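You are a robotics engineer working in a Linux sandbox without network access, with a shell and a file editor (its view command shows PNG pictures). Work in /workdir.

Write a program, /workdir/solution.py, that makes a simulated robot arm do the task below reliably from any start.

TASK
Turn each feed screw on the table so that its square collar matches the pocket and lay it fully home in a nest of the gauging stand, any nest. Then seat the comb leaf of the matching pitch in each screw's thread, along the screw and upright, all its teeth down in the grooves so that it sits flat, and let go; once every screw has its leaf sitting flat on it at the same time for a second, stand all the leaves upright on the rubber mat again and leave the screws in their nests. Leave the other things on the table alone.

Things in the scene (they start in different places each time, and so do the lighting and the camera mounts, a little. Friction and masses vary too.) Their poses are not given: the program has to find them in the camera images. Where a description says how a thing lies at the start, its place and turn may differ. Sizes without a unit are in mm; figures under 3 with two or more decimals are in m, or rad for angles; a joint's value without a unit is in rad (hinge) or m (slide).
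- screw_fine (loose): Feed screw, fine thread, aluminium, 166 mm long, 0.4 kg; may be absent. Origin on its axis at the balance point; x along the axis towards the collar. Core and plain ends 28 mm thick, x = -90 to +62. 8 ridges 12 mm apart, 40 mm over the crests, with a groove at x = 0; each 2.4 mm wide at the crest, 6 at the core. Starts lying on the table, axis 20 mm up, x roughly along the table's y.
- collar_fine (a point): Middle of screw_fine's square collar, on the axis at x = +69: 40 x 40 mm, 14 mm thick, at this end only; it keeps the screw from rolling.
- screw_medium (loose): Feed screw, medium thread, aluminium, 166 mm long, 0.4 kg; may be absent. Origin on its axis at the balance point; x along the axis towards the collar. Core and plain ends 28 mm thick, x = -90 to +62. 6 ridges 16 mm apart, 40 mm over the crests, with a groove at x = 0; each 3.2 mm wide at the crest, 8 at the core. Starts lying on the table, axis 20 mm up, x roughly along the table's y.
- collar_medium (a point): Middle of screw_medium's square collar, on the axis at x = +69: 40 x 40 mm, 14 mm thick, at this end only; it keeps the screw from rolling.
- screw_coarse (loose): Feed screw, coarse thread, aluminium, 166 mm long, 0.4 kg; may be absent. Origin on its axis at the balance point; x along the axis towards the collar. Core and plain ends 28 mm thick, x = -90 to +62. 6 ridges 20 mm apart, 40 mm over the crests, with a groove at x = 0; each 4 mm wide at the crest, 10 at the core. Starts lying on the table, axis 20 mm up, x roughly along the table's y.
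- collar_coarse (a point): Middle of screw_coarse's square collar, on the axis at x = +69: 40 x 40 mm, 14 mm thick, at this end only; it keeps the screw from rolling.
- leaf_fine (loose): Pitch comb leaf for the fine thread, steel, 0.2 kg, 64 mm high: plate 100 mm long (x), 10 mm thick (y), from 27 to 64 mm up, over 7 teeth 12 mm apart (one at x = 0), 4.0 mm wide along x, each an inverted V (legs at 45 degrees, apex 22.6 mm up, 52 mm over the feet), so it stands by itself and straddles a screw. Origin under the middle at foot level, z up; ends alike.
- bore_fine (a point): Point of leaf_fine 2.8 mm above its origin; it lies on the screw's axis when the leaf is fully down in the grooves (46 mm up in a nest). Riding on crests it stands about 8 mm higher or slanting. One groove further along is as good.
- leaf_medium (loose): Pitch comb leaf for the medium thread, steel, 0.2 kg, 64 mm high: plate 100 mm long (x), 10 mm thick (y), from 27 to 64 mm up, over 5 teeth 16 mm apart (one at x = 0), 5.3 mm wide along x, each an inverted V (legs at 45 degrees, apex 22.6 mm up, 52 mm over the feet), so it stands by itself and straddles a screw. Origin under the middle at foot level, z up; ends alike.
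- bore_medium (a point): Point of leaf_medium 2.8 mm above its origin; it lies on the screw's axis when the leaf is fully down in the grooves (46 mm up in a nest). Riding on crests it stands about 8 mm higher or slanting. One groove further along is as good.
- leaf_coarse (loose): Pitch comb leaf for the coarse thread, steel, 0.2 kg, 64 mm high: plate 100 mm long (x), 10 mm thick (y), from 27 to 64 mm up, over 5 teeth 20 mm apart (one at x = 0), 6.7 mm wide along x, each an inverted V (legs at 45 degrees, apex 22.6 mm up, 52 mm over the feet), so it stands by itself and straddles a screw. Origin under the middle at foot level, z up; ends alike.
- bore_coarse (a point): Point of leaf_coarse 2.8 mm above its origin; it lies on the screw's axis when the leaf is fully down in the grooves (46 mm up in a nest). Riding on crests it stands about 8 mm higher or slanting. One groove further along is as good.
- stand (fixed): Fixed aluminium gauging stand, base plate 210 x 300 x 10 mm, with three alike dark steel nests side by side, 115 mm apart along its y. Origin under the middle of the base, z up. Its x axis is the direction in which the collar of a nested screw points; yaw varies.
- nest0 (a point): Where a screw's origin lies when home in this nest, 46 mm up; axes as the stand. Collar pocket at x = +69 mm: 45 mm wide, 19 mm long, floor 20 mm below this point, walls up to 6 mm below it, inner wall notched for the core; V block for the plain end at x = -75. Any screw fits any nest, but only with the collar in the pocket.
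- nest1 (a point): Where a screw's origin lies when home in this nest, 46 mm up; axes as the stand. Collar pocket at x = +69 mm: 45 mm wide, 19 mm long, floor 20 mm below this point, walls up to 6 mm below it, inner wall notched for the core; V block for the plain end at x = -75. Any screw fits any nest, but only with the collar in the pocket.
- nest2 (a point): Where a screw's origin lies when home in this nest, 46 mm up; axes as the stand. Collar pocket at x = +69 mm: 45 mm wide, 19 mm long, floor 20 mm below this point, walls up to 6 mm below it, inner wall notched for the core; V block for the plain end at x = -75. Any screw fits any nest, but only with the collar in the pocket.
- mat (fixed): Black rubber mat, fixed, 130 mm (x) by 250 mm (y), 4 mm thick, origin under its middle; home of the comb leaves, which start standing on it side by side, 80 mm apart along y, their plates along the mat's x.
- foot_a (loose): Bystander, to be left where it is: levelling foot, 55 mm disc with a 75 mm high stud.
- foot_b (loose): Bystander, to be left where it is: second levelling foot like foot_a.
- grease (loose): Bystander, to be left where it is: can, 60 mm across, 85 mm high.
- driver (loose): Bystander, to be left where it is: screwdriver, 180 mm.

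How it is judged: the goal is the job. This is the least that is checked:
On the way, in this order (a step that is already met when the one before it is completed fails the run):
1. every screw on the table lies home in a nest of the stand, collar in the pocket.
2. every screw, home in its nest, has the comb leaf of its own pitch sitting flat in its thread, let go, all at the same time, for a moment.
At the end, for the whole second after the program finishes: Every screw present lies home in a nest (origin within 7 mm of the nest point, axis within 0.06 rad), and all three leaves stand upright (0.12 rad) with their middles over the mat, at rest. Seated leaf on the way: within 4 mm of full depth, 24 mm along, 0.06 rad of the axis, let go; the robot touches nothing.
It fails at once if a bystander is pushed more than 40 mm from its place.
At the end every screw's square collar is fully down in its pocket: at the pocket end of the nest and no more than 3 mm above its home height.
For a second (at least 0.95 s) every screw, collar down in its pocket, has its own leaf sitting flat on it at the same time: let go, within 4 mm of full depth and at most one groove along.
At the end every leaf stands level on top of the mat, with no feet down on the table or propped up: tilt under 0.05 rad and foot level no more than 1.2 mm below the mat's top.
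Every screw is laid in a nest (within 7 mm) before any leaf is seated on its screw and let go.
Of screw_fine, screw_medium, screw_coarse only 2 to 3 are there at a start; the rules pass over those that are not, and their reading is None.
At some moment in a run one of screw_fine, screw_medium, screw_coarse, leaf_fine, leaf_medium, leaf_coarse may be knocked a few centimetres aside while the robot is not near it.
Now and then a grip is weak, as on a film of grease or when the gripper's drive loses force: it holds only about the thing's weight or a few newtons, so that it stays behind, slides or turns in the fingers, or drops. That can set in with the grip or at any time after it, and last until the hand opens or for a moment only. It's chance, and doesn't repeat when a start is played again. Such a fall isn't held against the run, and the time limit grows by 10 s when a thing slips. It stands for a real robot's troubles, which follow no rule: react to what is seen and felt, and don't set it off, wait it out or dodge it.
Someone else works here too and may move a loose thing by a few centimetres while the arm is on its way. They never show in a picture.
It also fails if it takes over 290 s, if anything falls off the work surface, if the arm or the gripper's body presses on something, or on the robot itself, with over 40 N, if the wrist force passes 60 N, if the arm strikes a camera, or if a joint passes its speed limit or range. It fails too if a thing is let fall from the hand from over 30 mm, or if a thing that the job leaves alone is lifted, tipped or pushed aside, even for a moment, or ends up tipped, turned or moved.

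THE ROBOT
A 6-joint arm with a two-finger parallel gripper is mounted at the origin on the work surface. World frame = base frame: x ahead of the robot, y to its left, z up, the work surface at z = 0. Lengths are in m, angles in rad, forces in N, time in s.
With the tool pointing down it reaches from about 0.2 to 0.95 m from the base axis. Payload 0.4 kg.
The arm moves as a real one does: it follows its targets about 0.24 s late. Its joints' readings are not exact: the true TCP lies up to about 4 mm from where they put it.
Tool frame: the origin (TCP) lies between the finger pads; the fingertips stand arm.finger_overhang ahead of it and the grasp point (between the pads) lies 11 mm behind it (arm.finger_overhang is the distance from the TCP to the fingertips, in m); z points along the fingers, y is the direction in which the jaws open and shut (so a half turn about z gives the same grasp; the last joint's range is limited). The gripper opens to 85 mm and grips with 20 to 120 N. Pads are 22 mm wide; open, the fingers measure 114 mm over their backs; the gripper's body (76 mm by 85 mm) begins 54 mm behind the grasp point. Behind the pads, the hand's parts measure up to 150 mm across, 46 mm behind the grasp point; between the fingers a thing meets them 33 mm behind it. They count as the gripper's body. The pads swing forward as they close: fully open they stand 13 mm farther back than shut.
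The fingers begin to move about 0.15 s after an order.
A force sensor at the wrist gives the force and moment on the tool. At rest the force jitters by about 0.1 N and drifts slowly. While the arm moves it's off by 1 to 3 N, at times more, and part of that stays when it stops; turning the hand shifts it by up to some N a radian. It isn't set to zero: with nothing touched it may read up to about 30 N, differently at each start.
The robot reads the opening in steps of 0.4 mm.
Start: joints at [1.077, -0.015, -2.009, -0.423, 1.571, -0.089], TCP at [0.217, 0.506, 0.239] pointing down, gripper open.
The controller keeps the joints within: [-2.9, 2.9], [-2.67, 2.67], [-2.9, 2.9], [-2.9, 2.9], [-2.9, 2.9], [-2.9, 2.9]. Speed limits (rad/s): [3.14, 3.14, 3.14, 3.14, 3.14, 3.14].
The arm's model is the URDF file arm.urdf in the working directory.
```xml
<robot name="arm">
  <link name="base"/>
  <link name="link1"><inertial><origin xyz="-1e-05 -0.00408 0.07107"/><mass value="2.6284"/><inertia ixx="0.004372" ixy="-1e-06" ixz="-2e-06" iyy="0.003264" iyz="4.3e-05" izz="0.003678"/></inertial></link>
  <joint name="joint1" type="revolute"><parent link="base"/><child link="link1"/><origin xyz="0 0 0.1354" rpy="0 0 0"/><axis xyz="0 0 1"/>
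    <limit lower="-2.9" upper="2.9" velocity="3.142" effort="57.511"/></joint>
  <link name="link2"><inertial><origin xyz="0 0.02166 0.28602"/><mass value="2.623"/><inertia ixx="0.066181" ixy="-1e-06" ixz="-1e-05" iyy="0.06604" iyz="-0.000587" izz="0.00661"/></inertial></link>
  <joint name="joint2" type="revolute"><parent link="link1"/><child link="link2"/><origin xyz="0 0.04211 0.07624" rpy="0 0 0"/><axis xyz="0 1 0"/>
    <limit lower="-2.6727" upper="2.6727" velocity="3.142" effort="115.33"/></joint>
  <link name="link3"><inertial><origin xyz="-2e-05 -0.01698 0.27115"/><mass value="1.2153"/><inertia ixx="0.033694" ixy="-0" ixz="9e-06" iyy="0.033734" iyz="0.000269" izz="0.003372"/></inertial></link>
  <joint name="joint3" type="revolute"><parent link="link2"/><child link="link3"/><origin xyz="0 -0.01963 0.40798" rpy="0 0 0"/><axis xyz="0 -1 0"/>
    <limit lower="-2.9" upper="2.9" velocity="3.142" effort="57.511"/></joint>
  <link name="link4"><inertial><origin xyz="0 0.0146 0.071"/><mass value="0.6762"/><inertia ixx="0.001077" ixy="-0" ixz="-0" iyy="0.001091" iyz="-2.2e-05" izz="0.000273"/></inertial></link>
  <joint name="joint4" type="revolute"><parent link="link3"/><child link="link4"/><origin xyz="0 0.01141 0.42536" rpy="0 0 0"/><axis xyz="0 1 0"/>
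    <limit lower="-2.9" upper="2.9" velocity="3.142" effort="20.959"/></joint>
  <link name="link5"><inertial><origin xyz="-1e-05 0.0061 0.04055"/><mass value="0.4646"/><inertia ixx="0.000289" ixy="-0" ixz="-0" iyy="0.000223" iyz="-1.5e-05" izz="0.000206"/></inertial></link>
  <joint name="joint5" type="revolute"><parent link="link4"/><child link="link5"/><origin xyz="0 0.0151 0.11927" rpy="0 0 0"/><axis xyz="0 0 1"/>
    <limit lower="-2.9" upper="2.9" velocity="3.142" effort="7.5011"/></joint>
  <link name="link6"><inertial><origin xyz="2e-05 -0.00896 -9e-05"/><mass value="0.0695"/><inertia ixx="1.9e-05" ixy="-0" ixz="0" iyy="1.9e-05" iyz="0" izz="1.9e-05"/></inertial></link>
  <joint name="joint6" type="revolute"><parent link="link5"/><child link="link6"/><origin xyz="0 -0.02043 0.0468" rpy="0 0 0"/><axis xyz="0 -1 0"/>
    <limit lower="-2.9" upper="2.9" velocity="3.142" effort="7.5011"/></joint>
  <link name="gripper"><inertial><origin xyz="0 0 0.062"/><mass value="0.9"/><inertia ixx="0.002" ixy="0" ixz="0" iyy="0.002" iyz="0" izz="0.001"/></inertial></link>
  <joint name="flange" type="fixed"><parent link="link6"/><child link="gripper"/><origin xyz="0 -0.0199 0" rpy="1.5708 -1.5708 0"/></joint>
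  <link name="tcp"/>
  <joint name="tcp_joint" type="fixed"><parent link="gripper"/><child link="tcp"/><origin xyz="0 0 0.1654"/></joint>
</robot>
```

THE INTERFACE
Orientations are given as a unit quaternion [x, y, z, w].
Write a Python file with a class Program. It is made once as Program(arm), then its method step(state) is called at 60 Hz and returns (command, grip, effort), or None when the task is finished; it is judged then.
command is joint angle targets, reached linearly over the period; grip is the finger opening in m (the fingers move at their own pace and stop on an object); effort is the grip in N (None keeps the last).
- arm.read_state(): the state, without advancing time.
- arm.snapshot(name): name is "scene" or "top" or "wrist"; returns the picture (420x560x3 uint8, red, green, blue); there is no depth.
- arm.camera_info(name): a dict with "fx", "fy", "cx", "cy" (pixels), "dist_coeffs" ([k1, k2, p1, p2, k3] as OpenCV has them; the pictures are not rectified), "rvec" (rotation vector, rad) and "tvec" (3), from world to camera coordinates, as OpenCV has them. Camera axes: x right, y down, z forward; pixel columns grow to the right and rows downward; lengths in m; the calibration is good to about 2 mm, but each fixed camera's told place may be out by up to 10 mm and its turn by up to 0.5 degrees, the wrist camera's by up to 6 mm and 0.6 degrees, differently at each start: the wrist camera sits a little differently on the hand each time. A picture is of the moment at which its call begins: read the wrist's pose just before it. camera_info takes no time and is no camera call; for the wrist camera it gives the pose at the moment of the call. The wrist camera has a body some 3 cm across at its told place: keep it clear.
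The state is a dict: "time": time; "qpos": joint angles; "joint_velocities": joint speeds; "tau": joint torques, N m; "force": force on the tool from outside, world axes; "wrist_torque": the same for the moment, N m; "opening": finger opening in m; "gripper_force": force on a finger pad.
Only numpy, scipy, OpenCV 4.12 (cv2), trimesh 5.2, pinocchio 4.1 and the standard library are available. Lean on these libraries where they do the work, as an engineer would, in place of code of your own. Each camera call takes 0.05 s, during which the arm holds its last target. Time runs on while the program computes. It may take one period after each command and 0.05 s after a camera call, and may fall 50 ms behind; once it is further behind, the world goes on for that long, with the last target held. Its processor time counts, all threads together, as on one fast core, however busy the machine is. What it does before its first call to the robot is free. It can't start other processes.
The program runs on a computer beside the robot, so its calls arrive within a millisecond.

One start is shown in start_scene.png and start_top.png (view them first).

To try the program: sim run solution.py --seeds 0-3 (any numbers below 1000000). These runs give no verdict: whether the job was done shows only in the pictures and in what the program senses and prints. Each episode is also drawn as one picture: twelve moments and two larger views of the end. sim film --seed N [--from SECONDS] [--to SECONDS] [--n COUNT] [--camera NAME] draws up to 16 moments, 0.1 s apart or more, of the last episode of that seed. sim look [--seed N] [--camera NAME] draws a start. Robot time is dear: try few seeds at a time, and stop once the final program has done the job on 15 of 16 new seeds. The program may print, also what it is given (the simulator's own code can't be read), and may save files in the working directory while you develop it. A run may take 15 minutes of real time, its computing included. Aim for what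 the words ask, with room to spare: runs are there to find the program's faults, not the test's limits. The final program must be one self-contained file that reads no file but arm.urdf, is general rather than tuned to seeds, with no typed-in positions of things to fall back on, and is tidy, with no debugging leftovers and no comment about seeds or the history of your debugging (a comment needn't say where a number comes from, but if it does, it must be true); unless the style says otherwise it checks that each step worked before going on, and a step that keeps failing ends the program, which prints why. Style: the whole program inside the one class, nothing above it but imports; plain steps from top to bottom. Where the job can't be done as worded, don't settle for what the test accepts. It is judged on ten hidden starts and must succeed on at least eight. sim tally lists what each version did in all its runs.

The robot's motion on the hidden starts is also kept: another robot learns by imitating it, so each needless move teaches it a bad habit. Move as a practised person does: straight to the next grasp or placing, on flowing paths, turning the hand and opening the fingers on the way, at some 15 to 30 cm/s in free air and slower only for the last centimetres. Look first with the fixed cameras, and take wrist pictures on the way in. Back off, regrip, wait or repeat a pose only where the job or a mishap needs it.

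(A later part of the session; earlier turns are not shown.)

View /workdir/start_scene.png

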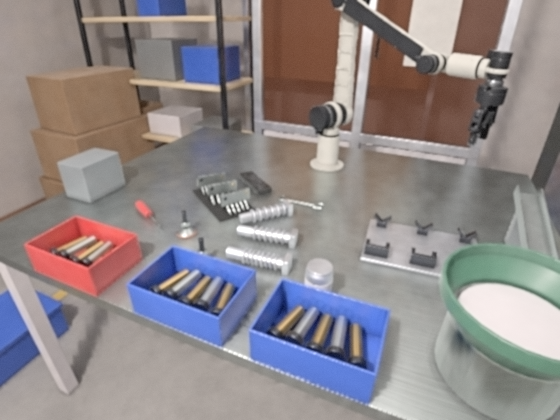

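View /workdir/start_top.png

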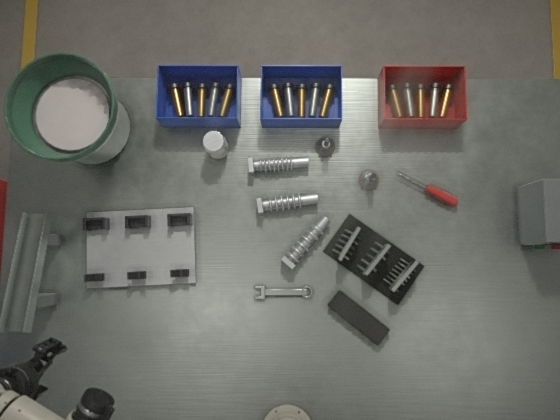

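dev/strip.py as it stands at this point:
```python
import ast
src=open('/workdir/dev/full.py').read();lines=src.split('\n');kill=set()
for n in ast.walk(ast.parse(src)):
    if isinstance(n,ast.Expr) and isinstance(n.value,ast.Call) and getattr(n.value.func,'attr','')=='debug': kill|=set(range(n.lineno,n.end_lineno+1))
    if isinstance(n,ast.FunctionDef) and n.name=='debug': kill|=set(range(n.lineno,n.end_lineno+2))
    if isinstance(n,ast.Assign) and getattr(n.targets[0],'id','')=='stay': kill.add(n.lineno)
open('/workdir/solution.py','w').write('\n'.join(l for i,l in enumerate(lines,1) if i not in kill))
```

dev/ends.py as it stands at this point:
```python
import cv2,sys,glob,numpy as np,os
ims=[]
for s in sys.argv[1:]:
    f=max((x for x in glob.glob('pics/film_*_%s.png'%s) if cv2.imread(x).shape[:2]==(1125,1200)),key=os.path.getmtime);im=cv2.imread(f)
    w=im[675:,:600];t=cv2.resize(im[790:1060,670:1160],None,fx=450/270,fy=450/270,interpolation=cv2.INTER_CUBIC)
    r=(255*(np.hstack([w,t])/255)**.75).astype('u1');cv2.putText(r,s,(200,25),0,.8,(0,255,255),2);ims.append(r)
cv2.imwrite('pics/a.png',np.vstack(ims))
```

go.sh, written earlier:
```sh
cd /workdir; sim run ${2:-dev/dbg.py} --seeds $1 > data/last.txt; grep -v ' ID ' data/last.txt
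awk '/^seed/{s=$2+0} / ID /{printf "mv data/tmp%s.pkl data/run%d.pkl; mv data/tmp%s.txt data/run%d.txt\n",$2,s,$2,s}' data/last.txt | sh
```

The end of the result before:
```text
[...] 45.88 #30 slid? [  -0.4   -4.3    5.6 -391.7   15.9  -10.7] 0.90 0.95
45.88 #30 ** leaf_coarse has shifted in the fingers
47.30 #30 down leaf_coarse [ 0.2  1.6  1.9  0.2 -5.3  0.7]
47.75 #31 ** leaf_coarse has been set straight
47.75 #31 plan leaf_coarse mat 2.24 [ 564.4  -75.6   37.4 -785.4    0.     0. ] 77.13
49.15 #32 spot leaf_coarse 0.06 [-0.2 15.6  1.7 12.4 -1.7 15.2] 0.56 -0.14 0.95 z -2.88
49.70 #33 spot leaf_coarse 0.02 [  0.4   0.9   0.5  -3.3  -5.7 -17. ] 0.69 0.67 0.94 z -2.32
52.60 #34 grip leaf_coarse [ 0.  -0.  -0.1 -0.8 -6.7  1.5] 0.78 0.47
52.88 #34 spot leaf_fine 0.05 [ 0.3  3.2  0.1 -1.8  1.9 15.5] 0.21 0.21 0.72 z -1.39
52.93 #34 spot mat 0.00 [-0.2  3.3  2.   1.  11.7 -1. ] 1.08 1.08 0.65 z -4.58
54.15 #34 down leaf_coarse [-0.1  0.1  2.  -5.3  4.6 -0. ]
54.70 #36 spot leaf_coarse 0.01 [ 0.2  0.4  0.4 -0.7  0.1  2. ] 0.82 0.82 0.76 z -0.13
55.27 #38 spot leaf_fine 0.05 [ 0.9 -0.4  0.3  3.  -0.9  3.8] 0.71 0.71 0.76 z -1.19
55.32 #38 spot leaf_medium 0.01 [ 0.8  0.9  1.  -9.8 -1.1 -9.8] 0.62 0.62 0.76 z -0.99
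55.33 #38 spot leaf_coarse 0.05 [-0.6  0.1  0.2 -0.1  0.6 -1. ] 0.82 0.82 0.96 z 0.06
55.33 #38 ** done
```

```bash
cd /workdir && sed -i 's/TRIES = 7/TRIES = 9/' dev/full.py && python3 dev/strip.py && awk 'length>120{print FILENAME":"NR": "length}' solution.py; grep -n 'debug\|seed' solution.py; sed -n 60,420p solution.py
```

```text
        self.grip, self.effort = 0.085, 40
        self.steps = self.job()

    def step(self, state):
        self.deadline = time.process_time() + (0.008 if self.strokes else 0.03)
        self.state = state
        self.hand = self.tool_pose(state["qpos"])
        try:
            next(self.steps)
        except StopIteration:
            return None
        except RuntimeError as reason:
            print("Stopped:", reason)
            return None
        self.clock += self.PERIOD
        self.joints = self.solve(self.hand_pose(self.aim()), self.joints)
        return self.joints, self.grip, self.effort

    def thing(self, name, shape, **facts):
        """pose: where it was last seen; spread: how well its support fixes that pose; near: seen there
        by the wrist camera; from_top: where the top camera put it; lost: missed there since."""
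        return SimpleNamespace(name=name, shape=shape, pose=None, spread=self.LEVEL, near=False, from_top=None,
                               lost=False, failures=0, **facts)

    def note(self, text):
        print(f"{self.state['time']:.1f} s: {text}")

    # ------------------------------------------------------------------ the job

    def job(self):
        self.joints = np.array(self.state["qpos"], float)
        self.base = self.coordinates(self.hand)
        yield from self.first_look()

        # Nest the screws, seat the leaves, and leave them sitting for a second with the hand clear.
        yield from self.finish(gauging=True, wait=0.9)
        self.note("every screw has its leaf sitting flat on it")

        # Stand the leaves on the mat again.
        yield from self.finish(gauging=False, wait=0.1)
        self.note("done: the screws are in their nests and the leaves stand on the mat")

    def finish(self, gauging, wait):
        """Do the chores until, after a wait, a last look shows everything in its place."""
        while self.next_chore(gauging):
            yield from self.work(gauging)
            yield from self.pause(self.time_left() + wait)
            yield from self.survey(self.picture("top"), self.picture("wrist"))

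    def work(self, gauging):
        while chore := self.next_chore(gauging):
            thing, place = chore
            if thing.failures >= self.TRIES:
                raise RuntimeError(f"{thing.name} could not be brought to its place in {self.TRIES} tries")
            if thing.lost:
                yield from self.recover(thing)
            elif (yield from self.pick(thing, place)):
                yield from self.put(thing, place)

    def mishap(self, thing, text):
        thing.failures += 1
        self.note(f"{thing.name} {text}")
        return False

    def next_chore(self, gauging):
        """The thing to move next and where to: "nest", "screw", "mat", or "table" to set it straight."""
        def distance(thing, pose):
            return np.linalg.norm(thing.pose[:2, 3] - pose[:2, 3])

        for thing in self.leaves + self.screws:
            if thing.lost:
                return thing, None
        astray = [screw for screw in self.screws if not self.is_at(screw, "nest")]
        fallen = [leaf for leaf in self.leaves if self.is_fallen(leaf)]
        if fallen:
            blocking = [leaf for leaf in self.leaves if self.is_in_the_way(leaf, fallen[0])]
            return (blocking[0], "mat") if blocking else (fallen[0], "table")
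        for screw, leaf in itertools.product(astray, self.leaves):
            if distance(leaf, screw.pose) < 0.06 and not self.is_at(leaf, "mat"):
                return leaf, "mat"
        if astray:
            screw = min(astray, key=lambda screw: distance(screw, self.hand))
            return screw, "table" if abs(screw.pose[2, 1]) > 0.3 else "nest"
        if gauging:
            # The far nest first, so that no leaf is carried over a seated one.
            screws = [screw for screw in self.screws if not self.is_at(screw.mate, "screw")]
            return (max(screws, key=lambda screw: distance(screw, self.mat.pose)).mate, "screw") if screws else None
        leaves = [leaf for leaf in self.leaves if not self.is_at(leaf, "mat")]
        return (min(leaves, key=lambda leaf: distance(leaf, self.mat.pose)), "mat") if leaves else None

    @staticmethod
    def is_fallen(thing):
        return not thing.screw and thing.pose[2, 2] < 0.6

    def is_in_the_way(self, leaf, fallen):
        """Whether a leaf on the stand is so close behind a fallen one that the leaning hand would meet it."""
        behind = self.apply(fallen.pose, np.array([0, 0, 0.07]))
        close = np.linalg.norm(leaf.pose[:2, 3] - behind[:2]) < 0.05
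        return close and not self.is_fallen(leaf) and not self.is_at(leaf, "mat")

    def target(self, thing, place):
        if place == "nest":
            return self.stand.pose @ self.frame(0, thing.nest / 1000, 0.046)
        if place == "mat":
            return self.mat.pose @ self.frame(0, thing.slot, 0.004)
        if place == "screw":
            axis = thing.mate.pose
            return self.frame(*axis[:3, 3], self.heading(axis)) @ self.frame(z=-0.0028)
        return thing.rest

    def is_at(self, thing, place):
        if thing.lost or place == "table" or (place == "nest" and thing.nest is None):
            return False
        target = self.target(thing, place)
        pose = thing.pose if thing.screw else self.facing(thing.pose, target)
        off = np.abs(self.difference(target, pose))
        if place == "nest":
            collar_up = self.apply(np.linalg.inv(target) @ pose, np.array([0.069, 0, 0]))[2]
            return collar_up < 0.005 and (off < (0.005, 0.005, 0.005, 0.15, 0.06, 0.06)).all()
        if place == "screw":
            return (off < (thing.shape.pitch / 1000 + 0.003, 0.004, 0.0035, 0.06, 0.05, 0.05)).all()
        feet = self.apply(np.linalg.inv(self.mat.pose) @ pose, thing.shape.place[thing.shape.place[:, 2] < 0.005])
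        return (np.abs(feet[:, :2]) < (0.062, 0.122)).all() and (off < (1, 0.02, 0.012, 0.06, 0.06, 0.35)).all()

    # ------------------------------------------------------------------ picking and placing

    def pick(self, thing, place):
        """Come down on the thing, looking at it on the way in, and grip it. True if it is held."""
        grasp = thing.grasp = self.plan_grasp(thing, place)
        goal = self.grasp_goal(thing, grasp)
        self.grip = grasp.gap
        arrival = self.travel(goal + self.back(goal, grasp.depth + 0.016))
        for close in (False, True):
            if close:
                yield from self.come_within(0.008, 0.03)
            else:
                yield from self.pause(arrival - self.clock - 0.3)
            view = self.picture("wrist")
            if not (self.mat.near or thing.screw or self.is_fallen(thing)):
                yield from self.spot(view, self.mat, 0.03)
            if not (yield from self.spot(view, thing, 0.02 if close and thing.near else 0.06)):
                if not close:
                    continue
                self.halt()
                thing.lost = True
                return self.mishap(thing, "is not where it was")
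            seen = self.grasp_goal(thing, grasp)
            if self.is_at(thing, place):
                self.halt()
                return False
            if self.wrist_angle(seen) > 2.8 or (close and np.linalg.norm(seen[:3] - goal[:3]) > 0.012):
                self.halt()
                return self.mishap(thing, "has been moved")
            self.move(seen - goal, self.LIFT_SPEED, 0.3)
            goal = seen
        yield from self.come_within(grasp.play, 0.03)
        awkward = thing.spread is self.TILTED or self.is_fallen(thing)
        if not (yield from self.lower(goal, 0.03 if awkward else 0.07, 7.0)):
            thing.lost = True
            self.withdraw(thing)
            return self.mishap(thing, "is hemmed in: the hand met something")

        self.grip, self.effort = 0.0, grasp.effort
        yield from self.fingers_stop()
        if not -0.007 < self.state["opening"] - grasp.width < 0.003:
            thing.lost = True
            yield from self.let_go(thing)
            return self.mishap(thing, "is not square between the fingers")
        self.held, thing.in_hand = thing, np.linalg.inv(self.hand_pose(goal)) @ self.levelled(thing.pose)
        thing.in_hand[::2, 3] = (np.linalg.inv(self.hand) @ thing.pose)[::2, 3]
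        return True

    def plan_grasp(self, thing, place):
        """Choose the grasp and the place: little turning of the wrist, and room for the hand."""
        options = []
        for grasp in self.grasps(thing):
            goal = self.grasp_goal(thing, grasp)
            cramped = max(0.008 - self.room(goal, grasp.gap, thing), 0)
            thing.in_hand = np.linalg.inv(self.hand_pose(goal)) @ self.levelled(thing.pose)
            for rank, spot in enumerate(self.spots(thing, place)):
                self.assign(thing, place, spot)
                end = self.hand_for(thing, place)
                if place == "table":
                    cramped_there = max(0.012 - self.room(end, grasp.gap, thing, loaded=True), 0)
                    cost = 2000 * cramped_there + 2 * abs(end[4]) + 5 * np.linalg.norm(end[:2] - goal[:2])
                else:
                    cost = 2 * rank + self.wrist_angle(end)
                turning = abs(goal[3] - self.goal()[3]) + abs(end[3] - goal[3])
                cost += turning + 3 * np.hypot(*goal[4:]) + 1000 * cramped
                if max(self.wrist_angle(goal), self.wrist_angle(end)) < 2.72:
                    options.append((cost, grasp, spot))
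        if not options:
            raise RuntimeError(f"the wrist cannot turn far enough for {thing.name}")
        _, grasp, spot = min(options, key=lambda option: option[0])
        self.assign(thing, place, spot)
        return grasp

    def grasps(self, thing):
        """Ways to hold the thing. hold: the hand in its frame; width: its thickness between the fingers;
        gap: the opening to come with; depth: how far the fingers pass it; play: sideways error allowed."""
        def ways(holds, **facts):
            return [SimpleNamespace(hold=hold @ self.frame(yaw=flip) @ self.DOWN, **facts)
                    for hold in holds for flip in (0, np.pi)]

        if thing.screw:
            # The ridges are round, so the hand may lean away from something tall beside the screw.
            holds = [self.frame(roll=lean) @ self.frame(z=0.008 * abs(lean) - 0.003) for lean in (0, 0.25, -0.25)]
            return ways(holds, width=0.04, gap=0.056, depth=0.024, play=0.003, effort=60)
        if not self.is_fallen(thing):
            return ways([self.frame(z=0.042)], width=0.01, gap=0.032, depth=0.023, play=0.003, effort=30)
        # A fallen leaf is pinched lengthwise by the teeth that point up, so that the hand can roll it upright.
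        side, pitch = np.sign(thing.pose[2, 1]), thing.shape.pitch / 1000
        width = (thing.teeth - 2 / 3) * pitch
        gap = min(width + 0.014, 0.085)
        if width > 0.08:
            width -= 2 * pitch
            gap = width + 0.004
        pinch = self.frame(z=self.fingertip(gap) - 0.006, yaw=np.pi / 2)
        holds = [self.frame(0, side * 0.018, 0.012, roll=-side * slant) @ pinch for slant in (1.1, 1.25, 1.4, 1.5)]
        return ways(holds, width=width, gap=gap, depth=0.014, play=0.001, effort=60)

    def grasp_goal(self, thing, grasp):
        pose = self.levelled(thing.pose)
        if thing.screw:
            pose = self.frame(*pose[:3, 3], self.heading(pose), -np.arcsin(pose[2, 0]))
        return self.coordinates(pose @ grasp.hold)

    def spots(self, thing, place):
        """The places of this kind that are open to the thing, the best first."""
        if place == "nest":
            taken = [screw.nest for screw in self.screws if screw is not thing and self.is_at(screw, "nest")]
            nests = sorted(self.NESTS, key=lambda y: np.linalg.norm(
                self.apply(self.stand.pose, np.array([0, y / 1000, 0])) - self.mat.pose[:3, 3]))
            nests = nests[len(self.screws) - 1::-1] + nests[len(self.screws):]
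            return [nest for nest in nests if nest not in taken]
        if place == "table":
            # Around where the screws lay at first, the table is known to be bare.
            side = np.sign(thing.pose[2, 1])
            lie = self.frame(z=0.02) if thing.screw else (
                self.frame(y=-side * 0.0226, roll=side * 0.3) @ self.frame(y=side * 0.0226))
            yaws = np.arange(0, 2 * np.pi, np.pi / 4)
            return [self.frame(x, y, self.floor(self.frame(x, y)), yaw) @ lie for x, y in self.bare for yaw in yaws]
        return [None]

    @staticmethod
    def assign(thing, place, spot):
        if place == "nest":
            thing.nest = spot
        elif place == "table":
            thing.rest = spot

    def put(self, thing, place):
        """Carry the held thing to its place, correct its aim on the way in, lower it and let go."""
        gate, snug = 0.021 if thing.screw else 0.016, place in ("nest", "screw")
        goal = self.hand_for(thing, place)
        arrival = self.travel(goal + self.up(gate))
        looked = self.clock
        while self.clock < arrival - 0.3 and not self.dropped():
            if self.state["gripper_force"] < 0.93 * self.effort and self.clock > looked + 0.5:
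                # The grip gave for a moment: the load may now hang lower.
                yield from self.pause(0.15)
                goal, looked = (yield from self.take_aim(thing, place, goal, ())), self.clock
            yield
        guides = {"nest": [self.stand], "screw": [thing.mate, self.stand], "mat": [self.mat], "table": []}[place]
        goal = yield from self.take_aim(thing, place, goal, guides[:1])
        for nudge in (0.0, 0.0015, -0.0015):
            yield from self.come_within(0.004, 0.025)
            if snug:
                goal = yield from self.take_aim(thing, place, goal, guides, nudge)
            if place == "screw" and thing.mate.spread is self.TILTED and not self.is_at(thing.mate, "nest"):
                self.mishap(thing.mate, "is not home in its nest")
                return (yield from self.put(thing, "mat"))
            yield from self.come_within(0.0008 if snug else 0.003, 0.012)
            down = yield from self.lower(goal, 0.035, 4.0, feel=0.004)
            if down or not snug or nudge < 0:
                break
            self.note(f"{thing.name} does not go down: lifting it to aim again")
            self.move(goal + self.up(gate) - self.goal(), 0.1, 0.3)
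            yield from self.pause(self.time_left())
        if self.dropped():
            self.halt()
            self.held, thing.lost = None, True
            return self.mishap(thing, "slipped out of the fingers")

        target = self.target(thing, place)
        if place == "mat" and thing.pose[2, 3] > target[2, 3] + 0.008:
            return (yield from self.set_aside(thing))
        if place == "table" and not down:
            self.bare = [xy for xy in self.bare if np.linalg.norm(xy - target[:2, 3]) > 0.03] or self.bare
        if place == "table" and not thing.screw:
            target = self.frame(*target[:2, 3], self.floor(target), self.heading(target))
        thing.spread = {"nest": self.NESTED, "screw": self.SEATED, "mat": self.RESTING, "table": self.FLAT}[place]
        if down or not snug:
            thing.pose = target
        else:
            thing.spread = self.TILTED
        top = yield from self.let_go(thing)
        yield from self.survey(top, None, thing)
        yield from self.pause(self.time_left() - 0.3)
        if place != "table":
            thing.lost = not (yield from self.spot(self.picture("wrist"), thing, 0.015))
        if self.is_at(thing, place):
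            thing.failures = 0
        else:
            self.mishap(thing, "has been set straight" if place == "table" else "did not end up in its place")

    def set_aside(self, leaf):
        """Stand the held leaf on the table, because it came down on something on the mat."""
        self.mishap(leaf, "meets something on the mat")
        self.move(self.up(0.05), self.LIFT_SPEED, 0.35)
        yield from self.pause(self.time_left())
        yield from self.survey(self.picture("top"), self.picture("wrist"), leaf)
        x, y = min(self.bare, key=lambda xy: np.linalg.norm(xy - leaf.pose[:2, 3]))
        leaf.rest = self.frame(x, y, self.floor(self.frame(x, y)), self.heading(leaf.pose))
        yield from self.put(leaf, "table")

    def take_aim(self, thing, place, goal, guides, nudge=0.0):
        """See the held thing and what fixes its place in one wrist picture, and steer for where they meet."""
        if self.dropped():
            return goal
        view = self.picture("wrist")
        yield from self.check_grip(view, thing)
        covers = [(thing.shape, view.hand @ thing.in_hand)]
        if place == "mat" and guides:
            covers += yield from self.find_slot(view, thing, covers)
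        for guide in guides:
            yield from self.spot(view, guide, 0.0 if guide.near else 0.025, covers)
        better = self.hand_for(thing, place)
        better[:3] += nudge * self.stand.pose[:3, 0]
        self.move(better - goal, 0.1, 0.25)
        return better

    def find_slot(self, view, leaf, covers):
        """Move the leaf's place on the mat clear of the other leaves, which may have been knocked.
        Returns those that are on or near the mat, as covers."""
        others = [other for other in self.leaves
                  if other is not leaf and np.linalg.norm((other.pose - self.mat.pose)[:2, 3]) < 0.18]
        slots = np.arange(-0.096, 0.097, 0.004)
        cost = np.abs(slots - leaf.slot)
        for other in others:
            if (yield from self.fit(view, other.shape, other.pose, other.spread, covers)).score < 0.6:
                yield from self.spot(view, other, 0.05, covers)
            x, y, _ = self.apply(np.linalg.inv(self.mat.pose) @ other.pose, other.shape.place).T
            cost += 50 * np.maximum(0.036 - np.abs(slots[:, None] - y[np.abs(x) < 0.06]).min(1, initial=1), 0)
        leaf.slot = slots[cost.argmin()]
        return [(other.shape, other.pose) for other in others]

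    def hand_for(self, thing, place):
        """Hand coordinates that bring the held thing to its place."""
        target = self.target(thing, place)
        options = [self.coordinates(self.turned(target, flip) @ np.linalg.inv(thing.in_hand))
                   for flip in ((0,) if thing.screw or place == "table" else (0, np.pi))]
        goal = min(options, key=self.wrist_angle)
        if thing.screw or place != "table":
            goal[4:] = np.clip(goal[4:], -0.45, 0.45)
            goal[:3] += (target - self.hand_pose(goal) @ thing.in_hand)[:3, 3]
        return goal

    def check_grip(self, view, thing):
        """Measure how the held thing sits in the fingers; a weak grip may have let it slide or turn."""
        expected = view.hand @ thing.in_hand
```

```bash
cd /workdir && sim run solution.py --seeds 300-303; python3 dev/ends.py 300 301 302 303
```

View /workdir/pics/a.png

```text
seed 300: ran (82.09 s, 0.11 s of it while the program computed)
  peaks (forces smoothed over 0.04 s; joint_speed as a share of its limit): {'wrist_N': 9.65, 'joint_speed': 0.72}; upsets: ['screw_fine was moved 15 mm at 3.1 s']
  printed:
    0.8 s: found screw_fine, screw_medium, screw_coarse
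    9.2 s: screw_fine has been moved
    55.5 s: every screw has its leaf sitting flat on it
    80.8 s: done: the screws are in their nests and the leaves stand on the mat
seed 301: ran (53.04 s, 0.82 s of it while the program computed)
  peaks (forces smoothed over 0.04 s; joint_speed as a share of its limit): {'wrist_N': 15.11, 'joint_speed': 0.61}; upsets: ['screw_medium was moved 23 mm at 6.9 s']
  printed:
    1.5 s: found screw_medium, screw_coarse
    9.9 s: screw_medium has been moved
    16.0 s: screw_medium does not go down: lifting it to aim again
    16.6 s: screw_medium has shifted in the fingers
    36.6 s: every screw has its leaf sitting flat on it
    51.7 s: done: the screws are in their nests and the leaves stand on the mat
seed 302: ran (61.73 s, 0.22 s of it while the program computed)
  peaks (forces smoothed over 0.04 s; joint_speed as a share of its limit): {'wrist_N': 12.4, 'joint_speed': 0.66}; upsets: ['screw_fine was moved 35 mm at 2.5 s']
  printed:
    1.0 s: found screw_fine, screw_medium
    13.2 s: screw_medium slipped out of the fingers
    41.9 s: every screw has its leaf sitting flat on it
    60.4 s: done: the screws are in their nests and the leaves stand on the mat
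seed 303: ran (93.09 s, 2.02 s of it while the program computed)
  peaks (forces smoothed over 0.04 s; joint_speed as a share of its limit): {'wrist_N': 10.19, 'joint_speed': 0.72}; upsets: ['leaf_medium knocked at 56.9 s']
  printed:
    0.8 s: found screw_fine, screw_medium, screw_coarse
    53.3 s: every screw has its leaf sitting flat on it
    71.0 s: leaf_medium is not where it was
    84.2 s: leaf_medium has been set straight
    91.8 s: done: the screws are in their nests and the leaves stand on the mat
seed 300 drawn, picture: /workdir/pics/film_157_300.png
seed 301 drawn, picture: /workdir/pics/film_157_301.png
seed 302 drawn, picture: /workdir/pics/film_157_302.png
seed 303 drawn, picture: /workdir/pics/film_157_303.png
4 run
```

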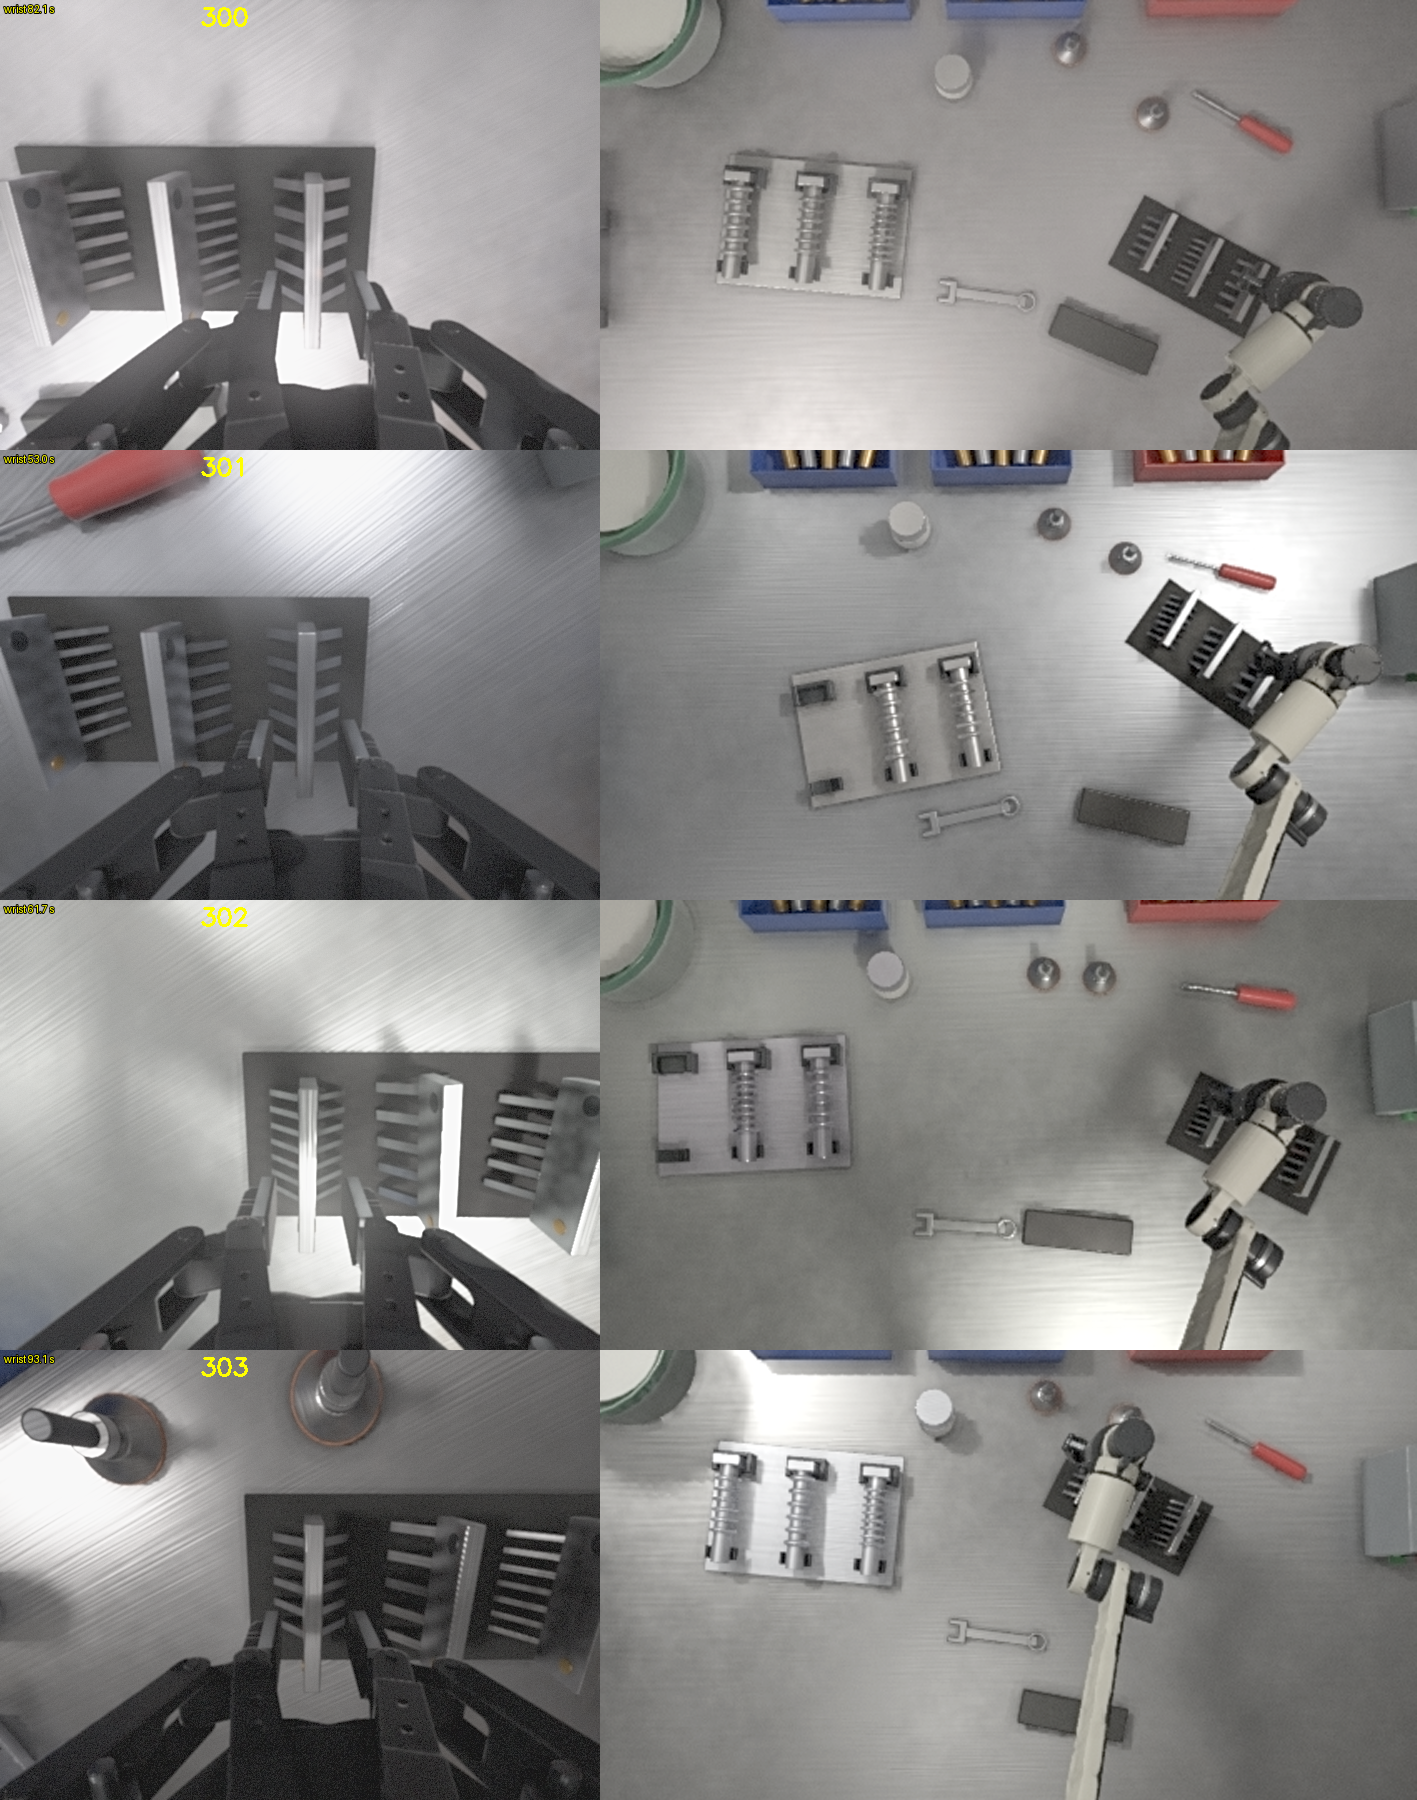

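```bash
cd /workdir && sim film --seed 303 --from 53.2 --to 58.9 --n 2 --camera top; sh dev/go.sh 303;  awk '$1>43' data/run303.txt | grep 'leaf_medium\|\*\*' | cut -c1-170
```

```text
picture: /workdir/pics/part_6_303.png
seed 303: ran (91.19 s, 2.06 s of it while the program computed)
  peaks (forces smoothed over 0.04 s; joint_speed as a share of its limit): {'wrist_N': 10.09, 'joint_speed': 0.72}; upsets: ['leaf_medium knocked at 56.9 s']
  printed:
    0.8 s: found screw_fine, screw_medium, screw_coarse
    53.2 s: every screw has its leaf sitting flat on it
    57.8 s: leaf_fine has shifted in the fingers
    59.2 s: leaf_medium has left its place
    74.0 s: leaf_medium has been set straight
    89.7 s: done: the screws are in their nests and the leaves stand on the mat
seed 303 drawn, picture: /workdir/pics/film_158_303.png
1 run
51.43 #36 top leaf_medium True 0.36 0.54 0.15 [4.  0.4] 0.35 [ 8.   0.7 -0.   0.   0.  -0. ]
53.17 #39 top leaf_medium True 0.38 0.68 0.11 [4.  0.4] 0.41 [ 8.   0.7 -0.   0.   0.  -0. ]
53.22 #39 ** every screw has its leaf sitting flat on it
57.78 #42 ** leaf_fine has shifted in the fingers
59.20 #44 top leaf_medium True 0.21 0.46 0.60 [ 6.3 -3.5] 0.29 [-52.7 -16.7  -0.1   0.    0.   -0. ]
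59.20 #44 ** leaf_medium has left its place
64.08 #46 plan leaf_medium table 7.56 [  578.6   434.     41.7 -1387.2  -872.9     5.4] 13.41
67.20 #47 spot leaf_medium 0.06 [  0.6  -5.1  -0.2 -45.   -2.4  -5.5] 0.59 0.58 1.00 z 35.10
67.58 #48 spot leaf_medium 0.02 [  0.5   1.6   0.6 -33.2  12.7   6.6] 0.52 0.52 0.82 z 36.24
72.10 #49 grip leaf_medium [-0.2  0.2  0.7  2.2  1.7 -1.7] 0.46 0.60
73.52 #49 down leaf_medium [-0.3  0.4  1.2 -1.3 -4.4 -2.8]
73.95 #50 ** leaf_medium has been set straight
73.95 #50 plan leaf_medium mat 2.19 [483.6  60.2  42.4  -0.    0.    0. ] 52.13
75.58 #51 spot leaf_medium 0.06 [-2.7 -0.1 -1.9  3.2 12.9  2.5] 0.63 0.63 1.00 z -1.50
75.97 #52 spot leaf_medium 0.02 [-0.1  0.6  0.   9.4  6.1 -9.6] 0.64 0.64 0.99 z -1.46
78.67 #53 grip leaf_medium [ 1.2  0.4 -0.4  1.5  9.1 -1.4] 0.63 0.45
80.17 #53 down leaf_medium [-0.2 -0.   0.7 -0.   0.7  0.1]
80.87 #55 spot leaf_medium 0.01 [-0.1  0.2 -0.2  1.7  5.1  1.2] 0.66 0.66 0.78 z 1.84
88.87 #59 top leaf_medium False 0.53 0.82 0.29 [-3.6  2.6] 0.51 [-3.6  2.6 -0.   0.  -0.  -0. ]
89.70 #62 spot leaf_medium 0.05 [-1.3 -1.2 -0.   0.3  0.7 -1. ] 0.75 0.75 0.76 z 1.80
89.72 #62 ** done: the screws are in their nests and the leaves stand on the mat
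```

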